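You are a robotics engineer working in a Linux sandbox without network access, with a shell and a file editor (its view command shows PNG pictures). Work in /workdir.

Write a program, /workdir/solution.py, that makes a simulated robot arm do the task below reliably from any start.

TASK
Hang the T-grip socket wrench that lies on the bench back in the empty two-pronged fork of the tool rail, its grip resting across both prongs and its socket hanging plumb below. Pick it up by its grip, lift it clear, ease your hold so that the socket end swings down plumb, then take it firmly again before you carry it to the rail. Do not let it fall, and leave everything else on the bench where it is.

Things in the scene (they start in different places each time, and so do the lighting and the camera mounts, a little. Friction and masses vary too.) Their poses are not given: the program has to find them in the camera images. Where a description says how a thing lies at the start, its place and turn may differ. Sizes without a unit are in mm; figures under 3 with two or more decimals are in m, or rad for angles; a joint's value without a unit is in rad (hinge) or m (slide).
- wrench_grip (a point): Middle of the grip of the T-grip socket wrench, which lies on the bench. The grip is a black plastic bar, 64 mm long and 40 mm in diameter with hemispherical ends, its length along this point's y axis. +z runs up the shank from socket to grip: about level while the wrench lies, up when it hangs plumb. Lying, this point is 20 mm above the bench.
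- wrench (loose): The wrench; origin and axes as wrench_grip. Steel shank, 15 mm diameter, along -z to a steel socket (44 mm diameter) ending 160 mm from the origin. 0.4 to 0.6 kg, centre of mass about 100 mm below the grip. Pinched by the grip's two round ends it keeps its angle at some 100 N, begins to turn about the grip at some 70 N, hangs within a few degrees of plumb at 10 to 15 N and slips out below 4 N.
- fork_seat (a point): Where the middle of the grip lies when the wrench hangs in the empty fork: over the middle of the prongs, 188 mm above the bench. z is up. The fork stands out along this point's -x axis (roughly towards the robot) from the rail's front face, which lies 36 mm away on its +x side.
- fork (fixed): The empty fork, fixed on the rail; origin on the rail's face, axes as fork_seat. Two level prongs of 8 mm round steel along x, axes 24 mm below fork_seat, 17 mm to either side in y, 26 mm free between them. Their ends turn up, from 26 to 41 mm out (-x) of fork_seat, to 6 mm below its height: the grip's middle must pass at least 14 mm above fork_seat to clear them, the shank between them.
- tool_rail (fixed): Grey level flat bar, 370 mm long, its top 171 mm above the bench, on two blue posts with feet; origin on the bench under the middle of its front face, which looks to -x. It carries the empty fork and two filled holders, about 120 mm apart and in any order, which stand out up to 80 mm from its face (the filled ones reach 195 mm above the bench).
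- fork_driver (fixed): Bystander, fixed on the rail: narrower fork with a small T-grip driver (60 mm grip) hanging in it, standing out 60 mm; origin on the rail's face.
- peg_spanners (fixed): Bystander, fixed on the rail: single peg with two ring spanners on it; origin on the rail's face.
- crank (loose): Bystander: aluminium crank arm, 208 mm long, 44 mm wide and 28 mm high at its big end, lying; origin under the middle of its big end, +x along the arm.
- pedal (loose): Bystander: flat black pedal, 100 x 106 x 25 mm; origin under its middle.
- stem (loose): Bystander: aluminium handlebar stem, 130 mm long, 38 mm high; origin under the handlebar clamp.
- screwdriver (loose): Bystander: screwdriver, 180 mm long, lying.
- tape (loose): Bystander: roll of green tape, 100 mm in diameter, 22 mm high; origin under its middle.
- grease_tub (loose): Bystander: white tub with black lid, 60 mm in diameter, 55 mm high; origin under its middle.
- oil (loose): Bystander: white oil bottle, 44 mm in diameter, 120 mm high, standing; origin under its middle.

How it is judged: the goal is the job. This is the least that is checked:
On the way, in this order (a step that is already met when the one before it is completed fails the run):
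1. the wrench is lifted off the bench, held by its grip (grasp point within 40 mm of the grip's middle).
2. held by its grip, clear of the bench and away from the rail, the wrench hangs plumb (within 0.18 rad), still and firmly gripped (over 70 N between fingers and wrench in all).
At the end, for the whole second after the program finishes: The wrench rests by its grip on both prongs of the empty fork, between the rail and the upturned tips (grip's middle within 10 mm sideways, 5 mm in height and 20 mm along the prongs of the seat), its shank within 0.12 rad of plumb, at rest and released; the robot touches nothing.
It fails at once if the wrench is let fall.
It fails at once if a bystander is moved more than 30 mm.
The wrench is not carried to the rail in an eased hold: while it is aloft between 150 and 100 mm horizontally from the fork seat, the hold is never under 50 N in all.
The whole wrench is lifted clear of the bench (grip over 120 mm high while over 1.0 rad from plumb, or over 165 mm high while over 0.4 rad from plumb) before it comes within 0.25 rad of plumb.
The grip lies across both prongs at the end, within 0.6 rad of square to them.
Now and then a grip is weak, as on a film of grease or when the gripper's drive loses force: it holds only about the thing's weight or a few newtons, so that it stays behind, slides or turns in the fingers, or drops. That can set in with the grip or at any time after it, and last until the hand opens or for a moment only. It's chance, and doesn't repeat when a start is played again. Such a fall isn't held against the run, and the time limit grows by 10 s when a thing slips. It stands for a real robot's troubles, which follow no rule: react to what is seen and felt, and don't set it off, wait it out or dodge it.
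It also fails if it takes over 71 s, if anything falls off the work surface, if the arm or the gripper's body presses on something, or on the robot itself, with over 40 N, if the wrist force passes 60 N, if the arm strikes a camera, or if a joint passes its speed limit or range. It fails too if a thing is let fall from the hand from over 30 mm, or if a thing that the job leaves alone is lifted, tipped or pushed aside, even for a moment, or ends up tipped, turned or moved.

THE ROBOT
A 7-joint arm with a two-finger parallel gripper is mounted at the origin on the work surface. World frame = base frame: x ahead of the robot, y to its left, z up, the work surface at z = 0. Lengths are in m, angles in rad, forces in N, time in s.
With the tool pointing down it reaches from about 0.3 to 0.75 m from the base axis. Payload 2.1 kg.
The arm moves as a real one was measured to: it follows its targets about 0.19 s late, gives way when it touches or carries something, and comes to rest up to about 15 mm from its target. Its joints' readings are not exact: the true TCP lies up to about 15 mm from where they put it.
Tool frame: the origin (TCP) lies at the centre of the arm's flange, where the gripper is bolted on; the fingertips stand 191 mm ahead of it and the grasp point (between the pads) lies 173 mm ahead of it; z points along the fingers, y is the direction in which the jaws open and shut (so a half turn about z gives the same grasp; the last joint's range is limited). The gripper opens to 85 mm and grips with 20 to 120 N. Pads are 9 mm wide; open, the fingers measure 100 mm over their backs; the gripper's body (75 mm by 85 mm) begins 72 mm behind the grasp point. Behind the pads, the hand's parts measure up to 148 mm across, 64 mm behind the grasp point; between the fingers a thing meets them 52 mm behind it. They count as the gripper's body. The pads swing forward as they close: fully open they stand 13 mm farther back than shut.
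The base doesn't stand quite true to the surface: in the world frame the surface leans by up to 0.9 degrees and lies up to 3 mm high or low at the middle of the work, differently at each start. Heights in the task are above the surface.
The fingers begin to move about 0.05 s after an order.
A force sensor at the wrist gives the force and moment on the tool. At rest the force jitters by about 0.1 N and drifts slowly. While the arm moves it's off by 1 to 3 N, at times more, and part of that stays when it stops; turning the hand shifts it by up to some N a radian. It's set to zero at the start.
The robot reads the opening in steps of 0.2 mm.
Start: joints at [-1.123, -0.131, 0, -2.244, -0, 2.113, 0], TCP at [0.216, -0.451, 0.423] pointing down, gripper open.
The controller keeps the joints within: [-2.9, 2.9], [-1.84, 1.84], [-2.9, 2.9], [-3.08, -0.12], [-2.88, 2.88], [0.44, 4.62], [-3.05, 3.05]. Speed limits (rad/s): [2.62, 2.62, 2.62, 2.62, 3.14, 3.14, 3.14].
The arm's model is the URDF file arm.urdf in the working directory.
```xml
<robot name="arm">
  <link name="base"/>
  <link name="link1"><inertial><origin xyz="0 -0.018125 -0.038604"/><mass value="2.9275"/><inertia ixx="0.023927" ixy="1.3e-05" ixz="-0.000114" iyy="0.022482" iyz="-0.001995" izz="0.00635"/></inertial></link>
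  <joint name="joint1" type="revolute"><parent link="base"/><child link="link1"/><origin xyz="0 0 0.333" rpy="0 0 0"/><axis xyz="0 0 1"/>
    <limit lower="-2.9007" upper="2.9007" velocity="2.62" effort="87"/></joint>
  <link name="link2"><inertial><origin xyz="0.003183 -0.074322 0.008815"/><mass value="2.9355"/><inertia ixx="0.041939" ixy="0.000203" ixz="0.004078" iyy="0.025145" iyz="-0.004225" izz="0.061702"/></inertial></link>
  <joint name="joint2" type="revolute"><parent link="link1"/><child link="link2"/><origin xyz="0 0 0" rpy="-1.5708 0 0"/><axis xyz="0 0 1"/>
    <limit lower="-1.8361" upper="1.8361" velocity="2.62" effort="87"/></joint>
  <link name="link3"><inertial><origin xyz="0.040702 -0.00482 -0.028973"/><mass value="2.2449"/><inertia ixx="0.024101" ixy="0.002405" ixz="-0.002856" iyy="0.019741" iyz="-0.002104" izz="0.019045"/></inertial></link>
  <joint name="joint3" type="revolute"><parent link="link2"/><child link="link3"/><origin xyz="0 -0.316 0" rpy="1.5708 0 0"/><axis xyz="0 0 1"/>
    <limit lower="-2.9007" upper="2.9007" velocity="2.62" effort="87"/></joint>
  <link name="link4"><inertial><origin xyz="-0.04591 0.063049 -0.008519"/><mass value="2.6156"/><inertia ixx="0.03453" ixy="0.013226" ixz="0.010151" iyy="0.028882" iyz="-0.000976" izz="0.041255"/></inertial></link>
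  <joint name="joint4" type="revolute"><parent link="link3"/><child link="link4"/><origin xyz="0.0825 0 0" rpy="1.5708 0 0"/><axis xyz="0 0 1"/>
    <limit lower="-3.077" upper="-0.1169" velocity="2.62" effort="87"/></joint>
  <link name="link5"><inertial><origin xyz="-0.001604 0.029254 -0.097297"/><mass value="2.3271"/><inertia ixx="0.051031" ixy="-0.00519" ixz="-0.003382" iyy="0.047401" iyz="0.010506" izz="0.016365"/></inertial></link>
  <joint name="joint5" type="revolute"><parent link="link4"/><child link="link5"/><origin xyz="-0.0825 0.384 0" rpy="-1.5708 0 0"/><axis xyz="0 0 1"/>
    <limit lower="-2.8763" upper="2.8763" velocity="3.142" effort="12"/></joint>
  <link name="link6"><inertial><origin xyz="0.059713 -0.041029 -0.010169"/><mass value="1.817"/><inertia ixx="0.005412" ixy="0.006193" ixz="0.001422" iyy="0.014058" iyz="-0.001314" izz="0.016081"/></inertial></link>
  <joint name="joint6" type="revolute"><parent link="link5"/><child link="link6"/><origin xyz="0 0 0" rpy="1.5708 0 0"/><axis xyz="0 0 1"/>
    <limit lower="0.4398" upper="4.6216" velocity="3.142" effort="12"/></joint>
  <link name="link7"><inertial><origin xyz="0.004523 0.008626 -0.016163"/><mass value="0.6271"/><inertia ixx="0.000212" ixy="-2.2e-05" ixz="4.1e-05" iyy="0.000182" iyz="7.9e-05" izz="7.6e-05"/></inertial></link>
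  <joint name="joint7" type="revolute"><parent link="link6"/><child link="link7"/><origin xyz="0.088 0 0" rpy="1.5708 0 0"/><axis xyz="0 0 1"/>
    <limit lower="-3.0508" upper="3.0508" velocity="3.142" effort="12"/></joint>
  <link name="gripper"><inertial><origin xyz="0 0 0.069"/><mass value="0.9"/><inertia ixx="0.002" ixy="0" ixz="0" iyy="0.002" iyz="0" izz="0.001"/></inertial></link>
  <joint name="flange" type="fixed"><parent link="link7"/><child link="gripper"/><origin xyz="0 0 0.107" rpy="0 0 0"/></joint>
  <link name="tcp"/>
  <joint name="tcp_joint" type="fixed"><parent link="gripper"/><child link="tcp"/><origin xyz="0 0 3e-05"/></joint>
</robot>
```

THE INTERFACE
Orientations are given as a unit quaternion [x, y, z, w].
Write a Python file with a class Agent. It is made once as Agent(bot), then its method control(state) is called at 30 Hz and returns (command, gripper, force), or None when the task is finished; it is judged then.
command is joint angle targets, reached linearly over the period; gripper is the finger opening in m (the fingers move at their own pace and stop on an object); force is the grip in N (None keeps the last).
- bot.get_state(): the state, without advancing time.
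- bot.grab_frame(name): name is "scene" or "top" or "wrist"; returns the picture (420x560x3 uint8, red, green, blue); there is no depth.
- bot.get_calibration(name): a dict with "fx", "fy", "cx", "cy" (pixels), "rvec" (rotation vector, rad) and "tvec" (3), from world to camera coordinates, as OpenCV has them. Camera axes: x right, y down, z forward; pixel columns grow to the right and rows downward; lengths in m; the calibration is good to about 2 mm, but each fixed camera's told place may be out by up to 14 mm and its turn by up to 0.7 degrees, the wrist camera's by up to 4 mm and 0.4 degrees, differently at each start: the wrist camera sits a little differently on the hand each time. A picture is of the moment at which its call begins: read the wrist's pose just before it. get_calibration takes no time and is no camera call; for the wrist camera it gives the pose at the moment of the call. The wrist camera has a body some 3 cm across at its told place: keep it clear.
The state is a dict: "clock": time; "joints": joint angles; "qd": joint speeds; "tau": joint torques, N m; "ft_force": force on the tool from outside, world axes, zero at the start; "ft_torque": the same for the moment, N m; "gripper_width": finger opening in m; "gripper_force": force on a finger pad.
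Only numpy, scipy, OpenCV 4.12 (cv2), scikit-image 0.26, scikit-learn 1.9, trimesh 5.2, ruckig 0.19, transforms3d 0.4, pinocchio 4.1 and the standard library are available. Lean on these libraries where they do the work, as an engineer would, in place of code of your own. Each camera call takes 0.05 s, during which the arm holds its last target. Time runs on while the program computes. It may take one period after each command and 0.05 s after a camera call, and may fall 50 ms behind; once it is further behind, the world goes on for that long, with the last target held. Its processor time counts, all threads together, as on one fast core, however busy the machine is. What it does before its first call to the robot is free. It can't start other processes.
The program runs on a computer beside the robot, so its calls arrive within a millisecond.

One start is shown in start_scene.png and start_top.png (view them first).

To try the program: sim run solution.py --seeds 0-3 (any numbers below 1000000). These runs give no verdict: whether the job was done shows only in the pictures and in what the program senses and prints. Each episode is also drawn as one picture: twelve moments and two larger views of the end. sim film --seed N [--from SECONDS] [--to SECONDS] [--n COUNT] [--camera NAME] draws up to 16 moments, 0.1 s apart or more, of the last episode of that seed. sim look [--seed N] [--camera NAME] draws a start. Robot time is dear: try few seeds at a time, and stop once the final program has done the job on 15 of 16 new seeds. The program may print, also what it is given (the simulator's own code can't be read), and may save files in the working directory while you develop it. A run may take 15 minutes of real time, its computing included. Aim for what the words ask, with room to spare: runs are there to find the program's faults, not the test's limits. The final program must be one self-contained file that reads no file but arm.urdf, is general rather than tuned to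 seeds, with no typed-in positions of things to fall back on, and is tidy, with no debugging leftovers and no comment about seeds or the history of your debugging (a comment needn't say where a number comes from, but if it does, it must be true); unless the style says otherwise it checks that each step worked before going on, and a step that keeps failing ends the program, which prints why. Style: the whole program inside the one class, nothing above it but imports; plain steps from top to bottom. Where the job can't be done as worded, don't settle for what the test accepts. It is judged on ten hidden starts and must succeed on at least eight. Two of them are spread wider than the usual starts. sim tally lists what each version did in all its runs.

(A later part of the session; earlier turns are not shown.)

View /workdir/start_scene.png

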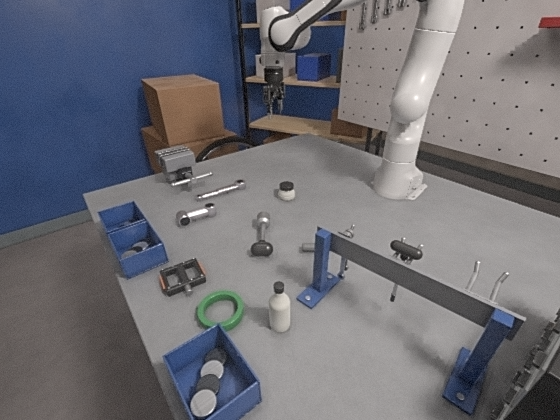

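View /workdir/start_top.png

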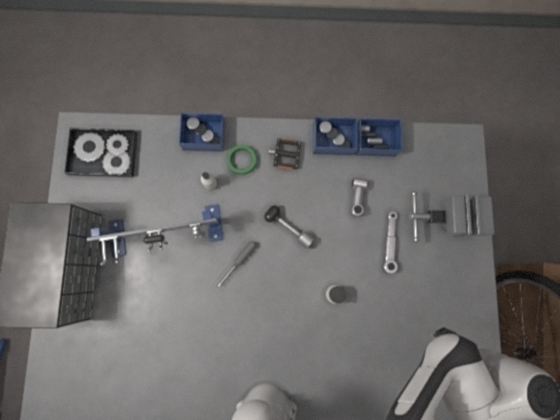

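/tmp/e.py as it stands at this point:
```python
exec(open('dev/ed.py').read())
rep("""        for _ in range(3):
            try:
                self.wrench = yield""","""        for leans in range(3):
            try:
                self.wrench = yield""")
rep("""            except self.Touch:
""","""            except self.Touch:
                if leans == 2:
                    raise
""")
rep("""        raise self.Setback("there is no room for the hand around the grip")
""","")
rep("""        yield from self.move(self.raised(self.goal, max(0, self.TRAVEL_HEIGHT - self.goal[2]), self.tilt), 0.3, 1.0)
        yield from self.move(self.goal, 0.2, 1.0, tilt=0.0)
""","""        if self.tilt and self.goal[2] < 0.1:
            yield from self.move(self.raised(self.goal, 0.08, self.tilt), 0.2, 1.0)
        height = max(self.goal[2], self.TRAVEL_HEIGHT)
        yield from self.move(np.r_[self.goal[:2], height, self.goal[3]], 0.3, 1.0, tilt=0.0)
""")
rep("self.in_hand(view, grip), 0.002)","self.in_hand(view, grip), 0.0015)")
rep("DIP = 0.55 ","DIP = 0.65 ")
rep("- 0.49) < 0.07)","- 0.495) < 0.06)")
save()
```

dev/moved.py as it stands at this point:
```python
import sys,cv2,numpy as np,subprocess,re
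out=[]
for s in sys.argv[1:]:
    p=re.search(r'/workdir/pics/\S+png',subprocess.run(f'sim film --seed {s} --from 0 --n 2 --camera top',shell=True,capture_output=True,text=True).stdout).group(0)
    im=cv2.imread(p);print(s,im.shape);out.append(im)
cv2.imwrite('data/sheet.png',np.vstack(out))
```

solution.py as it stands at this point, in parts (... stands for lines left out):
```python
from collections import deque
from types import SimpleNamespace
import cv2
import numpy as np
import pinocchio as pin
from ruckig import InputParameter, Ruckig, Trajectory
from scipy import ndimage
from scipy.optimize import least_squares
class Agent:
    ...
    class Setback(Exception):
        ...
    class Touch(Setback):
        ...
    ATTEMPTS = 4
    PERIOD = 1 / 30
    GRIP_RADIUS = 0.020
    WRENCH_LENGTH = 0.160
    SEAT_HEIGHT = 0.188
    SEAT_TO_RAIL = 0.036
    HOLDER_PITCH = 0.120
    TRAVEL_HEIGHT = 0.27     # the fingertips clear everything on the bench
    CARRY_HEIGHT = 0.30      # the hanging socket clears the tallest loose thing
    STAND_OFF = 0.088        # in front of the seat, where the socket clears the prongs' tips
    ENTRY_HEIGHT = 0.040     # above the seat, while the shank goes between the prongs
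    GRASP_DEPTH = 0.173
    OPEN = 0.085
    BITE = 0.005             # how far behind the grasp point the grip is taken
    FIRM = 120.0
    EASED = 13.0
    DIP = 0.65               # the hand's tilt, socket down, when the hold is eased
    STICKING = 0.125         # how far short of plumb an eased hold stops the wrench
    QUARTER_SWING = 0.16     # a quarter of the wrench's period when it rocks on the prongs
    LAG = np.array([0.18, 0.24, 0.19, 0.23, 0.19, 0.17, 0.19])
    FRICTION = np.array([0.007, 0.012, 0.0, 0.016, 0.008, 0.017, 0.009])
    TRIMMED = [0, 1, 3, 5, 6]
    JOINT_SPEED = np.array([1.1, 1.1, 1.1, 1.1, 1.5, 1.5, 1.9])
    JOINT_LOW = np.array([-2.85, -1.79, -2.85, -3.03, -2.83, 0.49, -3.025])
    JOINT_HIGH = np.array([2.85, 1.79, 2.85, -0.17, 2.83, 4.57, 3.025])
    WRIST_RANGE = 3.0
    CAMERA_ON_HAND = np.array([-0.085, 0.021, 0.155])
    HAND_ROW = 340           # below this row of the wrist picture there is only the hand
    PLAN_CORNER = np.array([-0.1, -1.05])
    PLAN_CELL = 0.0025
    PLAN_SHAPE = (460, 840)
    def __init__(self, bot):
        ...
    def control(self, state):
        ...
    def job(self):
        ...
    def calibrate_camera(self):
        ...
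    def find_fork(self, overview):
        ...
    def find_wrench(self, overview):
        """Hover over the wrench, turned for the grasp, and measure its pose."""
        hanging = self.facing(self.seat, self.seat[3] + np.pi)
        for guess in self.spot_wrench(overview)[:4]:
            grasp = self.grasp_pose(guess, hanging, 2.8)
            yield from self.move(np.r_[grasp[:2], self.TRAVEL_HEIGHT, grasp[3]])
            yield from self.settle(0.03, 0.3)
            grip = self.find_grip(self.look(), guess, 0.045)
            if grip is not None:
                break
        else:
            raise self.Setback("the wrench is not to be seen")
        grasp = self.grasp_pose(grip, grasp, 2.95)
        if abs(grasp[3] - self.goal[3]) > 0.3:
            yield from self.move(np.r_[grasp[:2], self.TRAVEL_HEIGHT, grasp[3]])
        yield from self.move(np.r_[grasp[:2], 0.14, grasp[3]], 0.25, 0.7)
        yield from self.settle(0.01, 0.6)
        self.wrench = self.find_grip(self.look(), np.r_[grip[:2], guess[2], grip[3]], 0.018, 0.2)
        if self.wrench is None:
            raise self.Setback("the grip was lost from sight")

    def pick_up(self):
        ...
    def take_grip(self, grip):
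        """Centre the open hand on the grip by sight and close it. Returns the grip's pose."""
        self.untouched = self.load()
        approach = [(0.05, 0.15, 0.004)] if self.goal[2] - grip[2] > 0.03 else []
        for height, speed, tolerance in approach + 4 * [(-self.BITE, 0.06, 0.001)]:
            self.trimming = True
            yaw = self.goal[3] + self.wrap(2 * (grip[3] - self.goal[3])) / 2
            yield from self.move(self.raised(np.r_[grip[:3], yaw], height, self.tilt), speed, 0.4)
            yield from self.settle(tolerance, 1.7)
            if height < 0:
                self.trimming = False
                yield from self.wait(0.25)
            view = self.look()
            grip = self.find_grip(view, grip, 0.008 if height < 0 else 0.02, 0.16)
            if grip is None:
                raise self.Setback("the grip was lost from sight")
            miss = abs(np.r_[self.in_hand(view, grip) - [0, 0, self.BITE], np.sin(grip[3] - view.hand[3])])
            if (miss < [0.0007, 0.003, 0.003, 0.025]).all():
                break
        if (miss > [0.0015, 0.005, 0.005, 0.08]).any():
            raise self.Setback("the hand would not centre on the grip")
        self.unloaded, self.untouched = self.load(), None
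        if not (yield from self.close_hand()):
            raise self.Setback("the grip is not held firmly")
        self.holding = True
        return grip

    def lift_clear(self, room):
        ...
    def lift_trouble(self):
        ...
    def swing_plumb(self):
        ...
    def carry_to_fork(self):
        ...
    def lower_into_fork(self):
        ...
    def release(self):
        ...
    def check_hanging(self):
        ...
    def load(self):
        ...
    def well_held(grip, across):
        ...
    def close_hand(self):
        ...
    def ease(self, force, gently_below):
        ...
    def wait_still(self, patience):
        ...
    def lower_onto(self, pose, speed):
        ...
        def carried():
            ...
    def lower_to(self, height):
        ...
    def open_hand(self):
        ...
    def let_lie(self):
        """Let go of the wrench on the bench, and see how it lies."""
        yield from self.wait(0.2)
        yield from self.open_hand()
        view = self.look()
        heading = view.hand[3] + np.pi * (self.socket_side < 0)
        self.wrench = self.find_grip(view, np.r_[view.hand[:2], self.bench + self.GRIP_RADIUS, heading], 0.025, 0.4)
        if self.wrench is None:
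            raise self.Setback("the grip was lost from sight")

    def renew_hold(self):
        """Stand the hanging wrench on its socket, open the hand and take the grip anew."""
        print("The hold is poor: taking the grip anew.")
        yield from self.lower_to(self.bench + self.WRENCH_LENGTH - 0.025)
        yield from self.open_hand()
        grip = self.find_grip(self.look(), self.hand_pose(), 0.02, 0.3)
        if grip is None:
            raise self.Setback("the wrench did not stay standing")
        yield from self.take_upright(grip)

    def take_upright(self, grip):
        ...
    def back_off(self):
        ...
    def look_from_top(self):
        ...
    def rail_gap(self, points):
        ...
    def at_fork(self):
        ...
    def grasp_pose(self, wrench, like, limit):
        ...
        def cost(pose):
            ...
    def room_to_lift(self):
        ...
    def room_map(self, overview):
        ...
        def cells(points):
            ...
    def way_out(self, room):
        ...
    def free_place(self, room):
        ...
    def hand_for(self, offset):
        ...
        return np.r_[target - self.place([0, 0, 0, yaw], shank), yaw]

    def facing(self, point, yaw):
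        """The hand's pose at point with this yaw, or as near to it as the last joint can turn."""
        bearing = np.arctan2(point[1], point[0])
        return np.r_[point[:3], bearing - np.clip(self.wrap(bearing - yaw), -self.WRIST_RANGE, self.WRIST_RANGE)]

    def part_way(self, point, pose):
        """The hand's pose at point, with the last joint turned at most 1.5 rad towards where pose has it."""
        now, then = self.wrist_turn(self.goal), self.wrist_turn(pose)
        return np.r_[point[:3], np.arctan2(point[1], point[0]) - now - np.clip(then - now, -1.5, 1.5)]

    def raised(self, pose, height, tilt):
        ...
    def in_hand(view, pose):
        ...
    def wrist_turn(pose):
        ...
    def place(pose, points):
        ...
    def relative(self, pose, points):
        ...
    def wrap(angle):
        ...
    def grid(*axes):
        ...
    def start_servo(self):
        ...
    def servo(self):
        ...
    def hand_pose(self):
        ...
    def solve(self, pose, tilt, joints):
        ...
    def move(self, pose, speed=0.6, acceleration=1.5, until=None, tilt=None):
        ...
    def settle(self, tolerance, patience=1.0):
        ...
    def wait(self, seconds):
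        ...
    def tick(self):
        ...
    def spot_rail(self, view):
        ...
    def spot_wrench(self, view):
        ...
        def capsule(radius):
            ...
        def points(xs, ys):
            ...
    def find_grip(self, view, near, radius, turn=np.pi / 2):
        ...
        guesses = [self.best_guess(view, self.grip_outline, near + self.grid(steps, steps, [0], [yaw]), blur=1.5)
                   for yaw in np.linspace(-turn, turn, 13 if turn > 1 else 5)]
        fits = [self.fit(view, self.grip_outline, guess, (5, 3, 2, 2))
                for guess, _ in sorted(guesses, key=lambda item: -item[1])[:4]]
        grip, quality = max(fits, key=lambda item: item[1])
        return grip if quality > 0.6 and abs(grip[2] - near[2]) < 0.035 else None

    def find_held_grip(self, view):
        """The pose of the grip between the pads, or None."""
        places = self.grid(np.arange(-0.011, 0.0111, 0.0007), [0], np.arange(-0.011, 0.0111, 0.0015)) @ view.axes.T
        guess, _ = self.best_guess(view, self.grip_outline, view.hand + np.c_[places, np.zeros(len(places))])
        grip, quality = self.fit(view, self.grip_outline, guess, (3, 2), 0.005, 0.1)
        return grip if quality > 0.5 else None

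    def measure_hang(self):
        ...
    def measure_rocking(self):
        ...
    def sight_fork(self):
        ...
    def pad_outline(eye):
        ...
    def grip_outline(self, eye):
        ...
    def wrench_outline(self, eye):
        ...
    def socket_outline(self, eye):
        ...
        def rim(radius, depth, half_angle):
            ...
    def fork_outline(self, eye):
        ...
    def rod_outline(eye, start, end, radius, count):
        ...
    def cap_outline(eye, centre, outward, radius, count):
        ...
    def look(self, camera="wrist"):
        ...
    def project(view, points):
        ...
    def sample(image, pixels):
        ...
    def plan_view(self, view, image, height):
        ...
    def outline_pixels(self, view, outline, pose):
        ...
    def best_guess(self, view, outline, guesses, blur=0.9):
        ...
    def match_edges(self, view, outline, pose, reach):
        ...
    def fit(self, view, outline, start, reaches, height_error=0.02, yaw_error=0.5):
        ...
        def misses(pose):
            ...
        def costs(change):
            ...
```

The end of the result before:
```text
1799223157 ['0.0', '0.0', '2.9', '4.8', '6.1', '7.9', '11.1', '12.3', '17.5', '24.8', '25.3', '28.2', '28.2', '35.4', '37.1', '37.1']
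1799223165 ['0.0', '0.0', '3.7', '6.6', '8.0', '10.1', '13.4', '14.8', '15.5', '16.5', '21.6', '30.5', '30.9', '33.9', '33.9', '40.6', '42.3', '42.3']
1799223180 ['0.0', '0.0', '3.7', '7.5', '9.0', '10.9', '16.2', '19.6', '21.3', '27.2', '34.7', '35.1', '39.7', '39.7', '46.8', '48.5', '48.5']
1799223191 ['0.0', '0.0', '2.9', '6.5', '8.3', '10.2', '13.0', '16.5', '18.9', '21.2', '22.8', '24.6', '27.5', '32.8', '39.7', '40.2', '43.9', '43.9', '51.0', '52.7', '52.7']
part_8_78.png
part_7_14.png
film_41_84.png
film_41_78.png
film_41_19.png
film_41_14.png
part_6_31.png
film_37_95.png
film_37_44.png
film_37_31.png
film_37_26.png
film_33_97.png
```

```bash
cd /workdir && cat > dev/moved.py <<'E'
import sys,cv2,numpy as np,subprocess,re,glob,os
out=[]
for s in sys.argv[1:]:
    p=re.search(r'/workdir/pics/\S+png',subprocess.run(f'sim look --seed {s} --camera top',shell=True,capture_output=True,text=True).stdout).group(0)
    a=cv2.imread(p);f=max(glob.glob(f'pics/film_*_{s}.png'),key=os.path.getmtime);b=cv2.resize(cv2.imread(f)[675:,600:],(560,420),interpolation=cv2.INTER_AREA)
    g=lambda i:cv2.GaussianBlur(i.mean(2).astype(np.float32),(0,0),.9);d=g(b)-g(a);d-=cv2.medianBlur(d,5)*0+cv2.GaussianBlur(d,(0,0),6)
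    im=np.clip(128+6*d,0,255).astype(np.uint8)[110:350,40:520];im=cv2.resize(im,None,fx=2,fy=2);cv2.putText(im,s,(5,25),0,1,255,2);out.append(im)
if len(out)%2: out.append(out[0]*0)
cv2.imwrite('data/sheet.png',np.vstack([np.hstack(out[i:i+2]) for i in range(0,len(out),2)]))
E
python dev/moved.py 14 78 19 84
```

View /workdir/data/sheet.png

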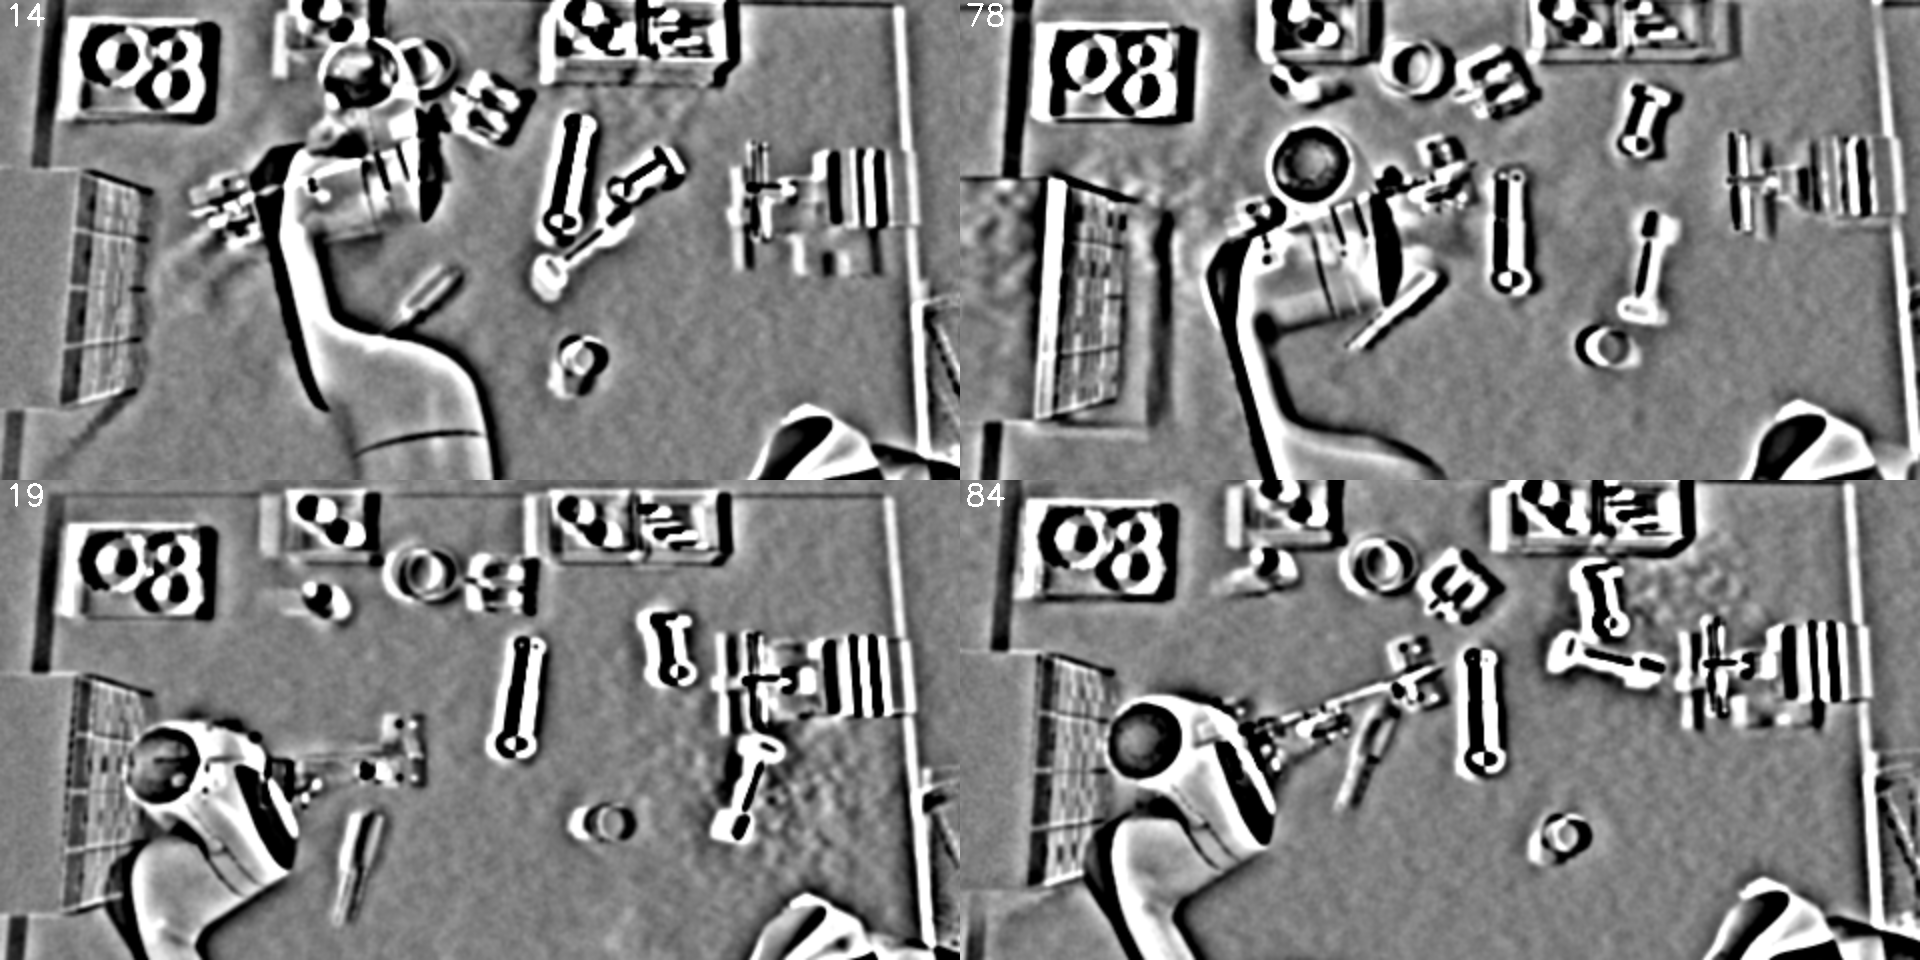

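```bash
cd /workdir && python - <<'E'
import pickle,glob,numpy as np
np.set_printoptions(suppress=True,linewidth=200)
for tag,a,b in (('1799223165',16.9,18.9),('1799223157',12.8,14.6),('1799223191',28,29.8)):
    log,sh,notes=pickle.load(open(glob.glob('/workdir/data/r_%s*'%tag)[0],'rb'));p=None
    for i,l in enumerate(log):
        if a<l['clock']<b and i%4==0:
            p=p or l; print('%.2f'%l['clock'],((l['hand']-p['hand'])*1e3).round(1),'goal %.0f'%((l['goal']-p['goal'])[2]*1e3),(l['ft_force']-p['ft_force']).round(1),l['ft_torque'].round(2),((l['joints']-p['joints'])*1e3).round(0)[[1,3,5]],((l['q']-p['q'])*1e3).round(0)[[1,3,5]])
    print()
E
```

```text
17.02 [0. 0. 0. 0.] goal 0 [0. 0. 0.] [-0.05 -0.16  0.03] [0. 0. 0.] [0. 0. 0.]
17.15 [-0.1  0.  -0.1  0.3] goal 0 [ 0.2 -0.2  0.1] [-0.07 -0.16  0.02] [-0. -0.  0.] [-0. -0. -0.]
17.28 [-0.1  0.  -0.1  0.3] goal 2 [ 0.3 -0.1  0.3] [-0.07 -0.16  0.03] [-0. -0.  0.] [-4. -0. -4.]
17.42 [-0.1  0.  -0.1  0.3] goal 9 [ 0.2 -0.2  0.3] [-0.07 -0.15  0.03] [-0. -0. -0.] [-23.  -2. -21.]
17.55 [-0.8  0.2  0.2  0.4] goal 21 [ 0.2 -0.1 -0.3] [-0.03 -0.19  0.05] [-1. -0. -4.] [-55.  -4. -51.]
17.68 [-2.3  0.7  4.1  0.5] goal 35 [-0.1  0.4 -1.5] [ 0.07 -0.05  0.03] [-12.  -0. -22.] [-90.  -4. -86.]
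17.82 [-4.4  1.3 13.   0.5] goal 45 [-0.9  0.3 -3.5] [0.3  0.18 0.01] [-37.  -0. -55.] [-115.   -3. -112.]
17.95 [-6.   1.8 24.1  0.6] goal 50 [-0.7  0.1 -4. ] [ 0.48  0.34 -0.  ] [-66.  -0. -91.] [-126.   -3. -123.]
18.08 [-5.   1.5 34.7  0.5] goal 50 [-0.1  0.2 -3.5] [0.38 0.25 0.01] [ -92.   -0. -113.] [-127.   -2. -124.]
18.22 [-3.8  1.2 41.5  0.5] goal 50 [-0.6  0.2 -3.3] [ 0.4   0.26 -0.  ] [-108.   -0. -124.] [-127.   -2. -124.]
18.35 [-3.2  1.  43.9  0.5] goal 51 [-0.6  0.  -3.8] [0.42 0.27 0.  ] [-113.   -0. -127.] [-129.   -2. -126.]
18.48 [-3.   0.9 44.3  0.5] goal 56 [-0.4  0.  -4.4] [0.43 0.3  0.  ] [-114.   -0. -127.] [-142.   -1. -140.]
18.62 [-2.1  0.6 46.3  0.5] goal 68 [-0.9  0.3 -5. ] [ 0.45  0.35 -0.01] [-118.   -0. -127.] [-169.    2. -170.]
18.75 [ 1.2 -0.4 54.9  0.4] goal 85 [-0.3  0.1 -4.5] [ 0.45  0.32 -0.01] [-134.    6. -141.] [-207.    9. -216.]
18.88 [ 4.3 -1.4 70.2  0.2] goal 105 [-0.3 -0.2 -4.8] [ 0.44  0.3  -0.01] [-163.   17. -178.] [-249.   19. -268.]

12.87 [0. 0. 0. 0.] goal 0 [0. 0. 0.] [-0.3  -0.02 -0.28] [0. 0. 0.] [0. 0. 0.]
13.00 [-0.5  0.4 -0.4  0. ] goal 0 [0.3 0.1 0.5] [-0.32 -0.06 -0.27] [-0. -1. -0.] [-0. -0. -0.]
13.13 [-0.5  0.4 -0.4  0. ] goal 3 [0.3 0.1 0.5] [-0.32 -0.07 -0.29] [-0. -1. -0.] [-7. -1. -6.]
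13.27 [-0.5  0.4 -0.4  0. ] goal 11 [0.4 0.1 0.7] [-0.33 -0.05 -0.28] [-0. -1. -0.] [-29.  -3. -26.]
13.40 [-0.5  0.4  0.9  0. ] goal 25 [ 0.3  0.4 -0.1] [-0.27 -0.05 -0.26] [-3. -1. -3.] [-61.  -5. -57.]
13.53 [-1.5  1.2  6.4  0. ] goal 38 [ 0.1  0.2 -2.3] [-0.19  0.22 -0.26] [-17.  -1. -24.] [-93.  -5. -88.]
13.67 [-3.3  2.6 16.   0.2] goal 47 [-0.5  0.5 -3.7] [-0.11  0.57 -0.23] [-42.  -1. -59.] [-114.   -4. -110.]
13.80 [-4.4  3.5 26.8  0.6] goal 50 [-0.3  0.3 -3.8] [-0.09  0.6  -0.23] [-69.  -1. -92.] [-121.   -4. -117.]
13.93 [-3.5  2.7 36.6  0.8] goal 50 [ 0.   0.7 -3.1] [-0.12  0.54 -0.23] [ -92.   -1. -110.] [-121.   -4. -117.]
14.07 [-2.7  2.1 42.   0.8] goal 50 [-0.2  0.5 -3.5] [-0.09  0.56 -0.23] [-104.   -1. -118.] [-121.   -4. -117.]
14.20 [-2.2  1.7 43.7  0.8] goal 52 [-0.3  0.5 -3.6] [-0.1   0.58 -0.24] [-107.   -1. -119.] [-125.   -4. -121.]
14.33 [-1.9  1.5 44.3  0.8] goal 59 [-0.3  0.8 -4. ] [-0.08  0.61 -0.23] [-108.   -1. -119.] [-141.   -3. -138.]
14.47 [-0.9  0.7 47.5  0.8] goal 72 [-0.4  0.7 -4.6] [-0.05  0.66 -0.22] [-115.   -1. -121.] [-170.    1. -171.]

28.07 [0. 0. 0. 0.] goal 0 [0. 0. 0.] [ 0.03 -0.03  0.16] [0. 0. 0.] [0. 0. 0.]
28.21 [ 0.  0. -0. -0.] goal 1 [ 0.1  0.1 -0. ] [ 0.05 -0.05  0.15] [0. 0. 0.] [-2. -0. -1.]
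28.34 [ 0.3 -0.1  0.2 -0. ] goal 6 [-0.9  0.  -2.3] [0.05 0.16 0.06] [0. 1. 0.] [-11.  -1. -10.]
28.48 [ 0.9 -0.4  1.4 -0. ] goal 18 [-0.2 -0.3 -2.7] [-0.13 -0.05  0.14] [-1.  2. -1.] [-31.  -3. -28.]
28.61 [-0.4  0.1  3.2 -0.1] goal 32 [ 0.8 -0.1 -4.2] [ 0.01 -0.22  0.2 ] [ -5.   2. -10.] [-55.  -4. -51.]
28.74 [-3.1  1.1  8.2 -0.1] goal 43 [ 0.2 -0.5 -5.4] [ 0.2  -0.21  0.16] [-15.   2. -31.] [-75.  -3. -71.]
28.88 [-5.   1.8 17.2 -0. ] goal 49 [ 0.1 -0.  -7.4] [ 0.51 -0.26  0.12] [-31.   2. -55.] [-84.  -2. -81.]
29.01 [-5.3  1.9 27.1  0. ] goal 50 [-0.  -0.1 -5.9] [ 0.39 -0.25  0.14] [-48.   2. -73.] [-85.  -2. -83.]
29.14 [-5.3  1.9 34.   0. ] goal 50 [ 0.1 -0.2 -5.5] [ 0.41 -0.25  0.13] [-60.   2. -85.] [-85.  -2. -83.]
29.27 [-5.7  2.1 35.8 -0. ] goal 50 [-0.1 -0.4 -5.9] [ 0.42 -0.25  0.13] [-63.   1. -89.] [-86.  -2. -84.]
29.41 [-6.8  2.5 35.  -0.5] goal 54 [-0.1 -0.3 -6.5] [ 0.44 -0.25  0.12] [-64.  -2. -89.] [-92.  -1. -91.]
29.54 [-6.4  2.4 36.5 -1.2] goal 64 [-0.1 -0.2 -7.2] [ 0.44 -0.22  0.13] [-66.  -2. -89.] [-108.    1. -109.]
29.68 [-3.2  1.1 46.2 -1.7] goal 81 [-0.7  0.4 -7.3] [ 0.48 -0.18  0.13] [-81.  -2. -91.] [-132.    7. -139.]
```

```bash
cd /workdir && cat > /tmp/e.py <<'E'
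exec(open('dev/ed.py').read())
between("        approach = [(0.05","        self.unloaded, self.untouched = self.load(), None",'''        if self.goal[2] - grip[2] > 0.03:
            yield from self.move(self.raised(self.square_to(grip), 0.05, self.tilt), 0.15, 0.4)
            yield from self.settle(0.004, 1.7)
            grip = self.see_grip(self.look(), grip, 0.02)
        aim = np.zeros(4)
        for tries in range(5):
            self.trimming = True
            yield from self.move(self.raised(self.square_to(grip) + aim, -self.BITE, self.tilt), 0.06, 0.4)
            yield from self.settle(0.001, 1.7)
            self.trimming = False
            yield from self.wait(0.25)
            view = self.look()
            grip = self.see_grip(view, grip, 0.008)
            miss = np.r_[self.in_hand(view, grip) - [0, 0, self.BITE], np.sin(grip[3] - view.hand[3])]
            if (abs(miss) < [0.0007, 0.003, 0.003, 0.025]).all():
                break
            if tries:
                # Friction can hold the arm a little short of its goal, so aim past it.
                aim[:3] += view.axes[:, 0] * np.clip(miss[0], -0.0008, 0.0008)
        if (abs(miss) > [0.0013, 0.005, 0.005, 0.08]).any():
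            raise self.Setback("the hand would not centre on the grip")
''')
rep("""        self.wrench = self.find_grip(self.look(), np.r_[grip[:2], guess[2], grip[3]], 0.018, 0.2)
        if self.wrench is None:
            raise self.Setback("the grip was lost from sight")
""","""        self.wrench = self.see_grip(self.look(), np.r_[grip[:2], guess[2], grip[3]], 0.018)
""")
rep("""        self.wrench = self.find_grip(view, np.r_[view.hand[:2], self.bench + self.GRIP_RADIUS, heading], 0.025, 0.4)
        if self.wrench is None:
            raise self.Setback("the grip was lost from sight")
""","""        self.wrench = self.see_grip(view, np.r_[view.hand[:2], self.bench + self.GRIP_RADIUS, heading], 0.025)
""")
rep("""        grip = self.find_grip(self.look(), self.hand_pose(), 0.02, 0.3)
        if grip is None:
            raise self.Setback("the wrench did not stay standing")
        yield from self.take_upright(grip)
""","""        yield from self.take_upright(self.see_grip(self.look(), self.hand_pose(), 0.02))
""")
rep("    def find_held_grip(self",'''    def see_grip(self, view, near, radius):
        """The pose of the grip, which has to be within radius of near and turned much the same."""
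        grip = self.find_grip(view, near, radius, 0.2)
        if grip is None:
            raise self.Setback("the grip was lost from sight")
        return grip

    def find_held_grip(self''')
rep("    def part_way(self",'''    def square_to(self, grip):
        """The hand's pose at the grip, turned the short way until the jaws close on its ends."""
        return np.r_[grip[:3], self.goal[3] + self.wrap(2 * (grip[3] - self.goal[3])) / 2]

    def part_way(self''')
save()
E
python /tmp/e.py; sed -n 1,500p solution.py; awk 'length>120{print FILENAME": "FNR": "length}' solution.py; python -m pyflakes solution.py 2>&1 | head
```

```text
from collections import deque
from types import SimpleNamespace

import cv2
import numpy as np
import pinocchio as pin
from ruckig import InputParameter, Ruckig, Trajectory
from scipy import ndimage
from scipy.optimize import least_squares


class Agent:
    """Hangs the T-grip wrench in the empty fork of the tool rail.

    Every pose is (x, y, z, yaw). The hand's pose is that of its grasp point; it points down,
    unless it has to tilt about the jaws' axis to get past something. A lying wrench's pose is
    its grip's middle and the heading towards its socket.
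    The steps are generators that yield once per control period; job() lists them in order.
    """

    class Setback(Exception):
        """A step did not work."""

    class Touch(Setback):
        """The open hand met something."""

    ATTEMPTS = 4
    PERIOD = 1 / 30

    GRIP_RADIUS = 0.020
    WRENCH_LENGTH = 0.160
    SEAT_HEIGHT = 0.188
    SEAT_TO_RAIL = 0.036
    HOLDER_PITCH = 0.120

    TRAVEL_HEIGHT = 0.27     # the fingertips clear everything on the bench
    CARRY_HEIGHT = 0.30      # the hanging socket clears the tallest loose thing
    STAND_OFF = 0.088        # in front of the seat, where the socket clears the prongs' tips
    ENTRY_HEIGHT = 0.040     # above the seat, while the shank goes between the prongs

    GRASP_DEPTH = 0.173
    OPEN = 0.085
    BITE = 0.005             # how far behind the grasp point the grip is taken
    FIRM = 120.0
    EASED = 13.0
    DIP = 0.65               # the hand's tilt, socket down, when the hold is eased
    STICKING = 0.125         # how far short of plumb an eased hold stops the wrench
    QUARTER_SWING = 0.16     # a quarter of the wrench's period when it rocks on the prongs

    LAG = np.array([0.18, 0.24, 0.19, 0.23, 0.19, 0.17, 0.19])
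    FRICTION = np.array([0.007, 0.012, 0.0, 0.016, 0.008, 0.017, 0.009])
    TRIMMED = [0, 1, 3, 5, 6]
    JOINT_SPEED = np.array([1.1, 1.1, 1.1, 1.1, 1.5, 1.5, 1.9])
    JOINT_LOW = np.array([-2.85, -1.79, -2.85, -3.03, -2.83, 0.49, -3.025])
    JOINT_HIGH = np.array([2.85, 1.79, 2.85, -0.17, 2.83, 4.57, 3.025])
    WRIST_RANGE = 3.0

    CAMERA_ON_HAND = np.array([-0.085, 0.021, 0.155])
    HAND_ROW = 340           # below this row of the wrist picture there is only the hand
    PLAN_CORNER = np.array([-0.1, -1.05])
    PLAN_CELL = 0.0025
    PLAN_SHAPE = (460, 840)

    def __init__(self, bot):
        self.model = pin.buildModelFromUrdf("arm.urdf")
        self.data = self.model.createData()
        self.tcp = self.model.getFrameId("tcp")
        self.bot = bot
        self.opening = self.OPEN
        self.holding, self.untouched = False, None
        self.mount = np.zeros(3)
        self.bench, self.hang = 0.0, SimpleNamespace(grip=np.zeros(3), lean=np.zeros(2))
        self.loads, self.pad_forces = deque(maxlen=4), deque(maxlen=4)
        self.steps = self.job()

    def control(self, state):
        self.state = state
        self.loads.append(np.r_[state["ft_force"], state["ft_torque"]])
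        self.pad_forces.append(state["gripper_force"])
        try:
            next(self.steps)
        except StopIteration:
            return None
        return self.servo(), self.opening, self.FIRM

    # ------------------------------------------------------------------ the job

    def job(self):
        self.start_servo()
        self.park = self.goal.copy()
        overview = self.look("top")
        try:
            yield from self.calibrate_camera()
            yield from self.find_fork(overview)
        except self.Setback as reason:
            print(f"Giving up: {reason}.")
            return
        upright = None
        for attempt in range(1, self.ATTEMPTS + 1):
            try:
                if upright is None:
                    yield from self.find_wrench(overview)
                    room = self.room_map(overview)
                    for _ in range(3):
                        yield from self.pick_up()
                        if (yield from self.lift_clear(room)):
                            break
                    else:
                        raise self.Setback("the wrench cannot be lifted in a good hold")
                    yield from self.swing_plumb()
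                else:
                    yield from self.take_upright(upright)
                if not self.at_fork():
                    yield from self.carry_to_fork()
                yield from self.lower_into_fork()
                yield from self.release()
                yield from self.check_hanging()
                print(f"The wrench hangs in the fork after {self.state['clock']:.1f} s.")
                return
            except self.Setback as reason:
                print(f"Attempt {attempt} failed at {self.state['clock']:.1f} s: {reason}.")
                upright = yield from self.back_off()
                if upright is None:
                    overview = yield from self.look_from_top()
        print("Giving up: every attempt failed.")

    def calibrate_camera(self):
        """Measure where the wrist camera really sits on the hand, from how it sees the open pads."""
        steps = np.arange(-0.009, 0.0091, 0.001)
        for _ in range(3):
            view = self.look()
            guess, _ = self.best_guess(view, self.pad_outline, view.hand + self.grid(steps, steps, steps[::2], [0]))
            pads, quality = self.fit(view, self.pad_outline, guess, (3, 2, 2), yaw_error=1e-6)
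            if quality > 0.8:
                self.mount = -self.in_hand(view, pads)
                return
            yield from self.move(self.facing(self.goal[:3] + [0.06, 0.1, 0], self.goal[3]))
            yield from self.settle(0.01)
        raise self.Setback("the wrist camera does not show the pads")

    def find_fork(self, overview):
        """Find the rail from above, then its empty fork with the wrist camera."""
        rail = self.spot_rail(overview)
        if rail is None:
            raise self.Setback("the rail is not in the top picture")
        spots = self.grid(np.arange(-0.035, 0.036, 0.005), np.arange(-0.17, 0.17, 0.002), [0], [-0.06, 0, 0.06])
        guesses = np.c_[self.place(rail, spots[:, :3] + [-self.SEAT_TO_RAIL, 0, self.SEAT_HEIGHT]),
                        rail[3] + spots[:, 3]]
        for sideways in (0, -0.08, 0.08):
            yield from self.move(self.facing(self.place(rail, [-0.12, sideways, 0.31]), rail[3] + np.pi))
            yield from self.settle(0.008)
            view = self.look()
            guess, strength = self.best_guess(view, self.fork_outline, guesses)
            self.seat, quality = self.fit(view, self.fork_outline, guess, (3, 2.5, 2), 0.005)
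            along = self.relative(rail, self.seat[:3])[1] / self.HOLDER_PITCH
            slot = round(along)
            if strength > 0.25 and quality > 0.45 and abs(along - slot) < 0.4:
                self.seat[3] = (self.seat[3] + rail[3]) / 2
                middle = self.place(self.seat, [self.SEAT_TO_RAIL, -slot * self.HOLDER_PITCH, -self.SEAT_HEIGHT])
                self.rail = np.r_[middle, self.seat[3]]
                return
        raise self.Setback("no empty fork is to be seen on the rail")

    def find_wrench(self, overview):
        """Hover over the wrench, turned for the grasp, and measure its pose."""
        hanging = self.facing(self.seat, self.seat[3] + np.pi)
        for guess in self.spot_wrench(overview)[:4]:
            grasp = self.grasp_pose(guess, hanging, 2.8)
            yield from self.move(np.r_[grasp[:2], self.TRAVEL_HEIGHT, grasp[3]])
            yield from self.settle(0.03, 0.3)
            grip = self.find_grip(self.look(), guess, 0.045)
            if grip is not None:
                break
        else:
            raise self.Setback("the wrench is not to be seen")
        grasp = self.grasp_pose(grip, grasp, 2.95)
        if abs(grasp[3] - self.goal[3]) > 0.3:
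            yield from self.move(np.r_[grasp[:2], self.TRAVEL_HEIGHT, grasp[3]])
        yield from self.move(np.r_[grasp[:2], 0.14, grasp[3]], 0.25, 0.7)
        yield from self.settle(0.01, 0.6)
        self.wrench = self.see_grip(self.look(), np.r_[grip[:2], guess[2], grip[3]], 0.018)

    def pick_up(self):
        """Pinch the two ends of the lying grip, leaning the hand away from anything it meets."""
        self.socket_side = np.sign(np.cos(self.wrench[3] - self.goal[3]))
        for leans in range(3):
            try:
                self.wrench = yield from self.take_grip(self.wrench)
                self.bench = self.wrench[2] - self.GRIP_RADIUS
                return
            except self.Touch:
                if leans == 2:
                    raise
                push = self.relative([0, 0, 0, self.goal[3]], (self.load() - self.untouched)[:3])[0]
                print("The hand met something beside the grip: leaning away.")
                self.untouched, self.trimming = None, True
                yield from self.move(self.raised(self.goal, self.wrench[2] + 0.1 - self.goal[2], self.tilt), 0.15, 0.8)
                tilt = self.tilt + 0.35 * (np.sign(push) if abs(push) > 1.5 else self.socket_side)
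                self.opening = 0.078
                yield from self.move(self.raised(np.r_[self.wrench[:3], self.goal[3]], 0.1, tilt), 0.15, 0.5, tilt=tilt)
                yield from self.settle(0.004)

    def take_grip(self, grip):
        """Centre the open hand on the grip by sight and close it. Returns the grip's pose."""
        self.untouched = self.load()
        if self.goal[2] - grip[2] > 0.03:
            yield from self.move(self.raised(self.square_to(grip), 0.05, self.tilt), 0.15, 0.4)
            yield from self.settle(0.004, 1.7)
            grip = self.see_grip(self.look(), grip, 0.02)
        aim = np.zeros(4)
        for tries in range(5):
            self.trimming = True
            yield from self.move(self.raised(self.square_to(grip) + aim, -self.BITE, self.tilt), 0.06, 0.4)
            yield from self.settle(0.001, 1.7)
            self.trimming = False
            yield from self.wait(0.25)
            view = self.look()
            grip = self.see_grip(view, grip, 0.008)
            miss = np.r_[self.in_hand(view, grip) - [0, 0, self.BITE], np.sin(grip[3] - view.hand[3])]
            if (abs(miss) < [0.0007, 0.003, 0.003, 0.025]).all():
                break
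            if tries:
                # Friction can hold the arm a little short of its goal, so aim past it.
                aim[:3] += view.axes[:, 0] * np.clip(miss[0], -0.0008, 0.0008)
        if (abs(miss) > [0.0013, 0.005, 0.005, 0.08]).any():
            raise self.Setback("the hand would not centre on the grip")
        self.unloaded, self.untouched = self.load(), None
        if not (yield from self.close_hand()):
            raise self.Setback("the grip is not held firmly")
        self.holding = True
        return grip

    def lift_clear(self, room):
        """Lift the wrench level and take it to a free place for the swing.

        Returns whether that worked; if not, the wrench lies on the bench again under the open hand.
        """
        self.swing_spot, lying = self.free_place(room), self.goal.copy()
        low = self.raised(lying, 0.05, self.tilt)
        out = low + np.r_[self.place([0, 0, 0, self.wrench[3]], [-self.room_to_lift(), 0, 0]), 0]
        for pose in (low, out, np.r_[out[:2], self.CARRY_HEIGHT, out[3]]):
            if (yield from self.move(pose, 0.15, 0.35, until=self.lift_trouble)):
                trouble = self.lift_trouble()
                print(f"The wrench is {trouble}: putting it down.")
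                yield from self.move(lying + [0, 0, 0.007, 0], 0.1, 0.8)
                if trouble == "caught":
                    yield from self.move(self.goal + np.r_[self.way_out(room), 0], 0.08, 0.4)
                yield from self.let_lie()
                return False
        yaw = np.arctan2(self.swing_spot[1], self.swing_spot[0]) - np.clip(self.wrist_turn(self.goal), -2.2, 2.2)
        yield from self.move(np.r_[self.swing_spot, self.CARRY_HEIGHT, yaw], 0.3, 0.7, tilt=0.0)
        yield from self.wait(0.2)
        view = self.look()
        grip = self.find_held_grip(view)
        if grip is not None and self.well_held(self.in_hand(view, grip), 0.0015):
            return True
        print("The grip is off the middle of the pads: putting the wrench down.")
        yield from self.move(np.r_[self.place(self.goal, [-0.06 * self.socket_side, 0, -0.11]), yaw], 0.25, 0.7)
        yield from self.lower_to(self.bench + self.GRIP_RADIUS - 0.015)
        yield from self.let_lie()
        return False

    def lift_trouble(self):
        """What the wrist feels to be wrong while the level wrench rises: "caught", "turned" or None."""
        force, moment = self.relative([0, 0, 0, self.wrench[3]], (self.load() - self.unloaded).reshape(2, 3))
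        offset = self.GRASP_DEPTH * np.sin(self.tilt) * self.socket_side
        about_grip = moment[1] + 0.08 * force[0] - offset * force[2]
        risen = self.hand_pose()[2] - self.wrench[2]
        if risen > 0.008 and (force[2] < -9 or about_grip > 0.9):
            return "caught"
        if self.tilt == 0 and 0.05 < risen < 0.125 and abs(about_grip) < 0.15:
            return "turned"
        return None

    def swing_plumb(self):
        """Ease the hold until the socket hangs plumb, then take the wrench firmly again.

        A grip that turns under a hard pinch walks off the narrow pads, so the hand dips first and
        the socket starts to swing under a lighter one. Friction stops the wrench short of plumb,
        so the hand then goes a little past upright and back.
        """
        overswing = self.socket_side * self.STICKING
        yield from self.move(self.goal, 0.15, 0.4, tilt=self.socket_side * self.DIP)
        yield from self.ease(1.5 * self.EASED, gently_below=80)
        yield from self.wait(0.2)
        for _ in range(3):
            yield from self.move(self.goal, 0.1, 0.4, tilt=-overswing)
            yield from self.ease(self.EASED, gently_below=80)
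            yield from self.wait(0.2)
            yield from self.move(self.goal, 0.06, 0.3, tilt=0.0)
            yield from self.wait_still(2.0)
            hang = self.measure_hang()
            if hang is not None and abs(hang.lean[0]) < 0.05:
                break
            lean = np.copysign(0.12, overswing) if hang is None else hang.lean[0]
            overswing = np.copysign(min(abs(overswing + lean), 0.3), lean)
        firm = yield from self.close_hand()
        hang = self.measure_hang()
        if hang is None or np.hypot(*hang.lean) > 0.13:
            yield from self.lower_to(self.bench + self.GRIP_RADIUS)
            raise self.Setback("the wrench does not hang plumb")
        self.hang = hang
        if not (firm and self.well_held(hang.grip, 0.0055)):
            yield from self.renew_hold()

    def carry_to_fork(self):
        """Carry the hanging wrench, around the rail's end if need be, to the front of the fork."""
        front = self.facing(self.place(self.seat, [-0.115, 0, self.CARRY_HEIGHT - self.SEAT_HEIGHT]),
                            self.seat[3] + np.pi)
        for _ in range(3):
            here = self.relative(self.rail, self.goal[:3])
            route = [front]
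            if here[0] > -0.15:
                corner = self.place(self.rail, [-0.15, np.clip(here[1], -0.3, 0.3), here[2]])
                route.insert(0, self.part_way(corner, front))
            for pose in route:
                if (yield from self.move(pose, 0.35, 0.8, until=lambda: self.state["gripper_force"] < 60)):
                    break
            else:
                return
            for corner in route[-2::-1]:
                yield from self.move(self.part_way(corner, self.goal), 0.3, 0.6)
            yield from self.move(self.part_way(np.r_[self.swing_spot, self.CARRY_HEIGHT], self.goal), 0.3, 0.6)
            yield from self.renew_hold()
        yield from self.lower_to(self.bench + self.WRENCH_LENGTH - 0.025)
        raise self.Setback("the hold keeps weakening")

    def lower_into_fork(self):
        """Thread the shank between the prongs and lower the grip until they carry it."""
        for _ in range(3):
            yield from self.move(self.hand_for([-self.STAND_OFF, 0, self.ENTRY_HEIGHT]), 0.15, 0.5)
            yield from self.settle(0.005)
            self.sight_fork()
            self.hang = self.measure_hang() or self.hang
            yield from self.move(self.hand_for([-0.068, 0, self.ENTRY_HEIGHT]), 0.05, 0.3)
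            yield from self.settle(0.0025)
            start = self.load()
            if (yield from self.move(self.hand_for([0, 0, self.ENTRY_HEIGHT - 0.01]), 0.045, 0.3,
                                     until=lambda: np.linalg.norm((self.load() - start)[:2]) > 7)):
                continue
            yield from self.wait(0.2)
            if (yield from self.lower_onto(self.hand_for([0, 0, -0.026]), 0.025)):
                return
            yield from self.move(self.hand_for([0, 0, self.ENTRY_HEIGHT]), 0.08, 0.4)
        yield from self.move(self.hand_for([-0.11, 0, self.ENTRY_HEIGHT]), 0.08, 0.4)
        yield from self.lower_to(self.bench + self.WRENCH_LENGTH - 0.025)
        raise self.Setback("the wrench would not go into the fork")

    def release(self):
        """Let go so that the wrench is left still, and take the hand away.

        Nothing damps its rocking on the prongs, so it is let roll for a quarter of a swing
        and caught lightly at the bottom, until it no longer moves.
        """
        self.holding = False
        yield from self.ease(11, gently_below=0)
        touching = self.opening
        for _ in range(4):
            for _ in range(2):
                self.opening = touching + 0.003
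                yield from self.wait(self.QUARTER_SWING)
                self.opening = touching
                yield from self.wait(0.27)
            self.opening = touching + 0.006
            if (yield from self.measure_rocking()) < 0.015:
                break
            self.opening = touching
            yield from self.wait(0.4)
        self.opening = self.OPEN
        yield from self.wait(0.2)
        self.trimming = True
        yield from self.move(self.goal + [0, 0, 0.06, 0], 0.15, 0.6)

    def check_hanging(self):
        """See that the wrench was left on the seat."""
        yield from self.settle(0.015)
        grip = self.find_grip(self.look(), self.seat, 0.024, 0.4)
        if grip is None or (abs(self.relative(self.seat, grip[:3])) > [0.022, 0.01, 0.02]).any():
            raise self.Setback("the wrench is not on the seat")

    # ------------------------------------------------------------------ holding and recovering

    def load(self):
        """The wrist's force and moment, lightly smoothed."""
        return np.mean(self.loads, axis=0)

    @staticmethod
    def well_held(grip, across):
        """Whether a grip at this place in the hand is near the pads' middle line and back from their tips."""
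        return abs(grip[0]) < across and grip[2] > -0.006

    def close_hand(self):
        """Close with full force. Returns whether something of the grip's size is held firmly."""
        self.opening, self.trimming = 0.0, False
        firm = 0
        for _ in range(30):
            yield from self.tick()
            firm = firm + 1 if self.state["gripper_force"] > 90 and self.state["gripper_width"] > 0.05 else 0
            if firm == 10:
                break
        self.trimming = True
        return firm == 10

    def ease(self, force, gently_below):
        """Open step by step until a pad's force is down to this, as the drive never yields by itself."""
        self.opening = self.opening or self.state["gripper_width"]
        for _ in range(40):
            pressing = self.state["gripper_force"]
            if pressing < force + 1.5:
                return
            self.opening += 0.0006 if pressing > max(gently_below, 25) else 0.0002
            yield from self.wait(0.1 if pressing > gently_below else 0.14)

    def wait_still(self, patience):
        """Wait until the wrist feels no swinging, or until patience runs out."""
        moments = deque(maxlen=14)
        for _ in range(round(patience / self.PERIOD)):
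            yield from self.tick()
            moments.append(self.load()[3:5])
            if len(moments) == 14 and np.linalg.norm(np.std(moments, axis=0)) < 0.02:
                return

    def lower_onto(self, pose, speed):
        """Go down towards pose until something carries the wrench's weight. Returns whether it does."""
        start = self.load()[2]

        def carried():
            return self.load()[2] - start > 3

        for _ in range(3):
            stopped = yield from self.move(pose, speed, 0.4, until=carried)
            self.trimming = False
            yield from self.wait(0.3)
            if carried() or not stopped:
                break
        self.trimming = not carried()
        return carried()

    def lower_to(self, height):
        """Go straight down, the last part slowly, until the bench carries the wrench."""
        for above, speed in ((0.06, 0.15), (0, 0.05)):
            if (yield from self.lower_onto(np.r_[self.goal[:2], height + above, self.goal[3]], speed)):
                return

    def open_hand(self):
        self.holding, self.opening = False, self.OPEN
        yield from self.wait(0.5)
        self.trimming = True

    def let_lie(self):
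        """Let go of the wrench on the bench, and see how it lies."""
        yield from self.wait(0.2)
        yield from self.open_hand()
        view = self.look()
        heading = view.hand[3] + np.pi * (self.socket_side < 0)
        self.wrench = self.see_grip(view, np.r_[view.hand[:2], self.bench + self.GRIP_RADIUS, heading], 0.025)

    def renew_hold(self):
        """Stand the hanging wrench on its socket, open the hand and take the grip anew."""
        print("The hold is poor: taking the grip anew.")
        yield from self.lower_to(self.bench + self.WRENCH_LENGTH - 0.025)
        yield from self.open_hand()
        yield from self.take_upright(self.see_grip(self.look(), self.hand_pose(), 0.02))

    def take_upright(self, grip):
        """Take the standing or hanging wrench by its grip and raise it, no higher than the fork allows."""
        yield from self.take_grip(grip)
        height = self.seat[2] + self.ENTRY_HEIGHT if self.at_fork() else self.CARRY_HEIGHT
        yield from self.move(np.r_[self.goal[:2], height, self.goal[3]], 0.15, 0.5)
        yield from self.wait(0.9)
        self.hang = self.measure_hang() or self.hang

    def back_off(self):
        """Open and raise the hand. Returns the grip's pose if the wrench stands or hangs below it, else None."""
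        self.untouched = None
        yield from self.open_hand()
        if self.tilt and self.goal[2] < 0.1:
            yield from self.move(self.raised(self.goal, 0.08, self.tilt), 0.2, 1.0)
        height = max(self.goal[2], self.TRAVEL_HEIGHT)
        yield from self.move(np.r_[self.goal[:2], height, self.goal[3]], 0.3, 1.0, tilt=0.0)
        yield from self.wait(0.6)
        view = self.look()
        for height in (self.bench + self.WRENCH_LENGTH, self.seat[2]):
            grip = self.find_grip(view, np.r_[view.hand[:2], height, view.hand[3]], 0.045)
            if grip is not None:
                return grip
        return None

    def look_from_top(self):
        """Take the arm out of the top camera's way and get its picture."""
        yield from self.move(self.part_way(self.park, self.goal))
        yield from self.settle(0.01)
        return self.look("top")

    # ------------------------------------------------------------------ places

    def rail_gap(self, points):
        """Level distance from the rail with its holders."""
        local = self.relative(self.rail, points)
        return np.hypot(np.maximum(abs(local[..., 0] + 0.024) - 0.058, 0), np.maximum(abs(local[..., 1]) - 0.185, 0))
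```

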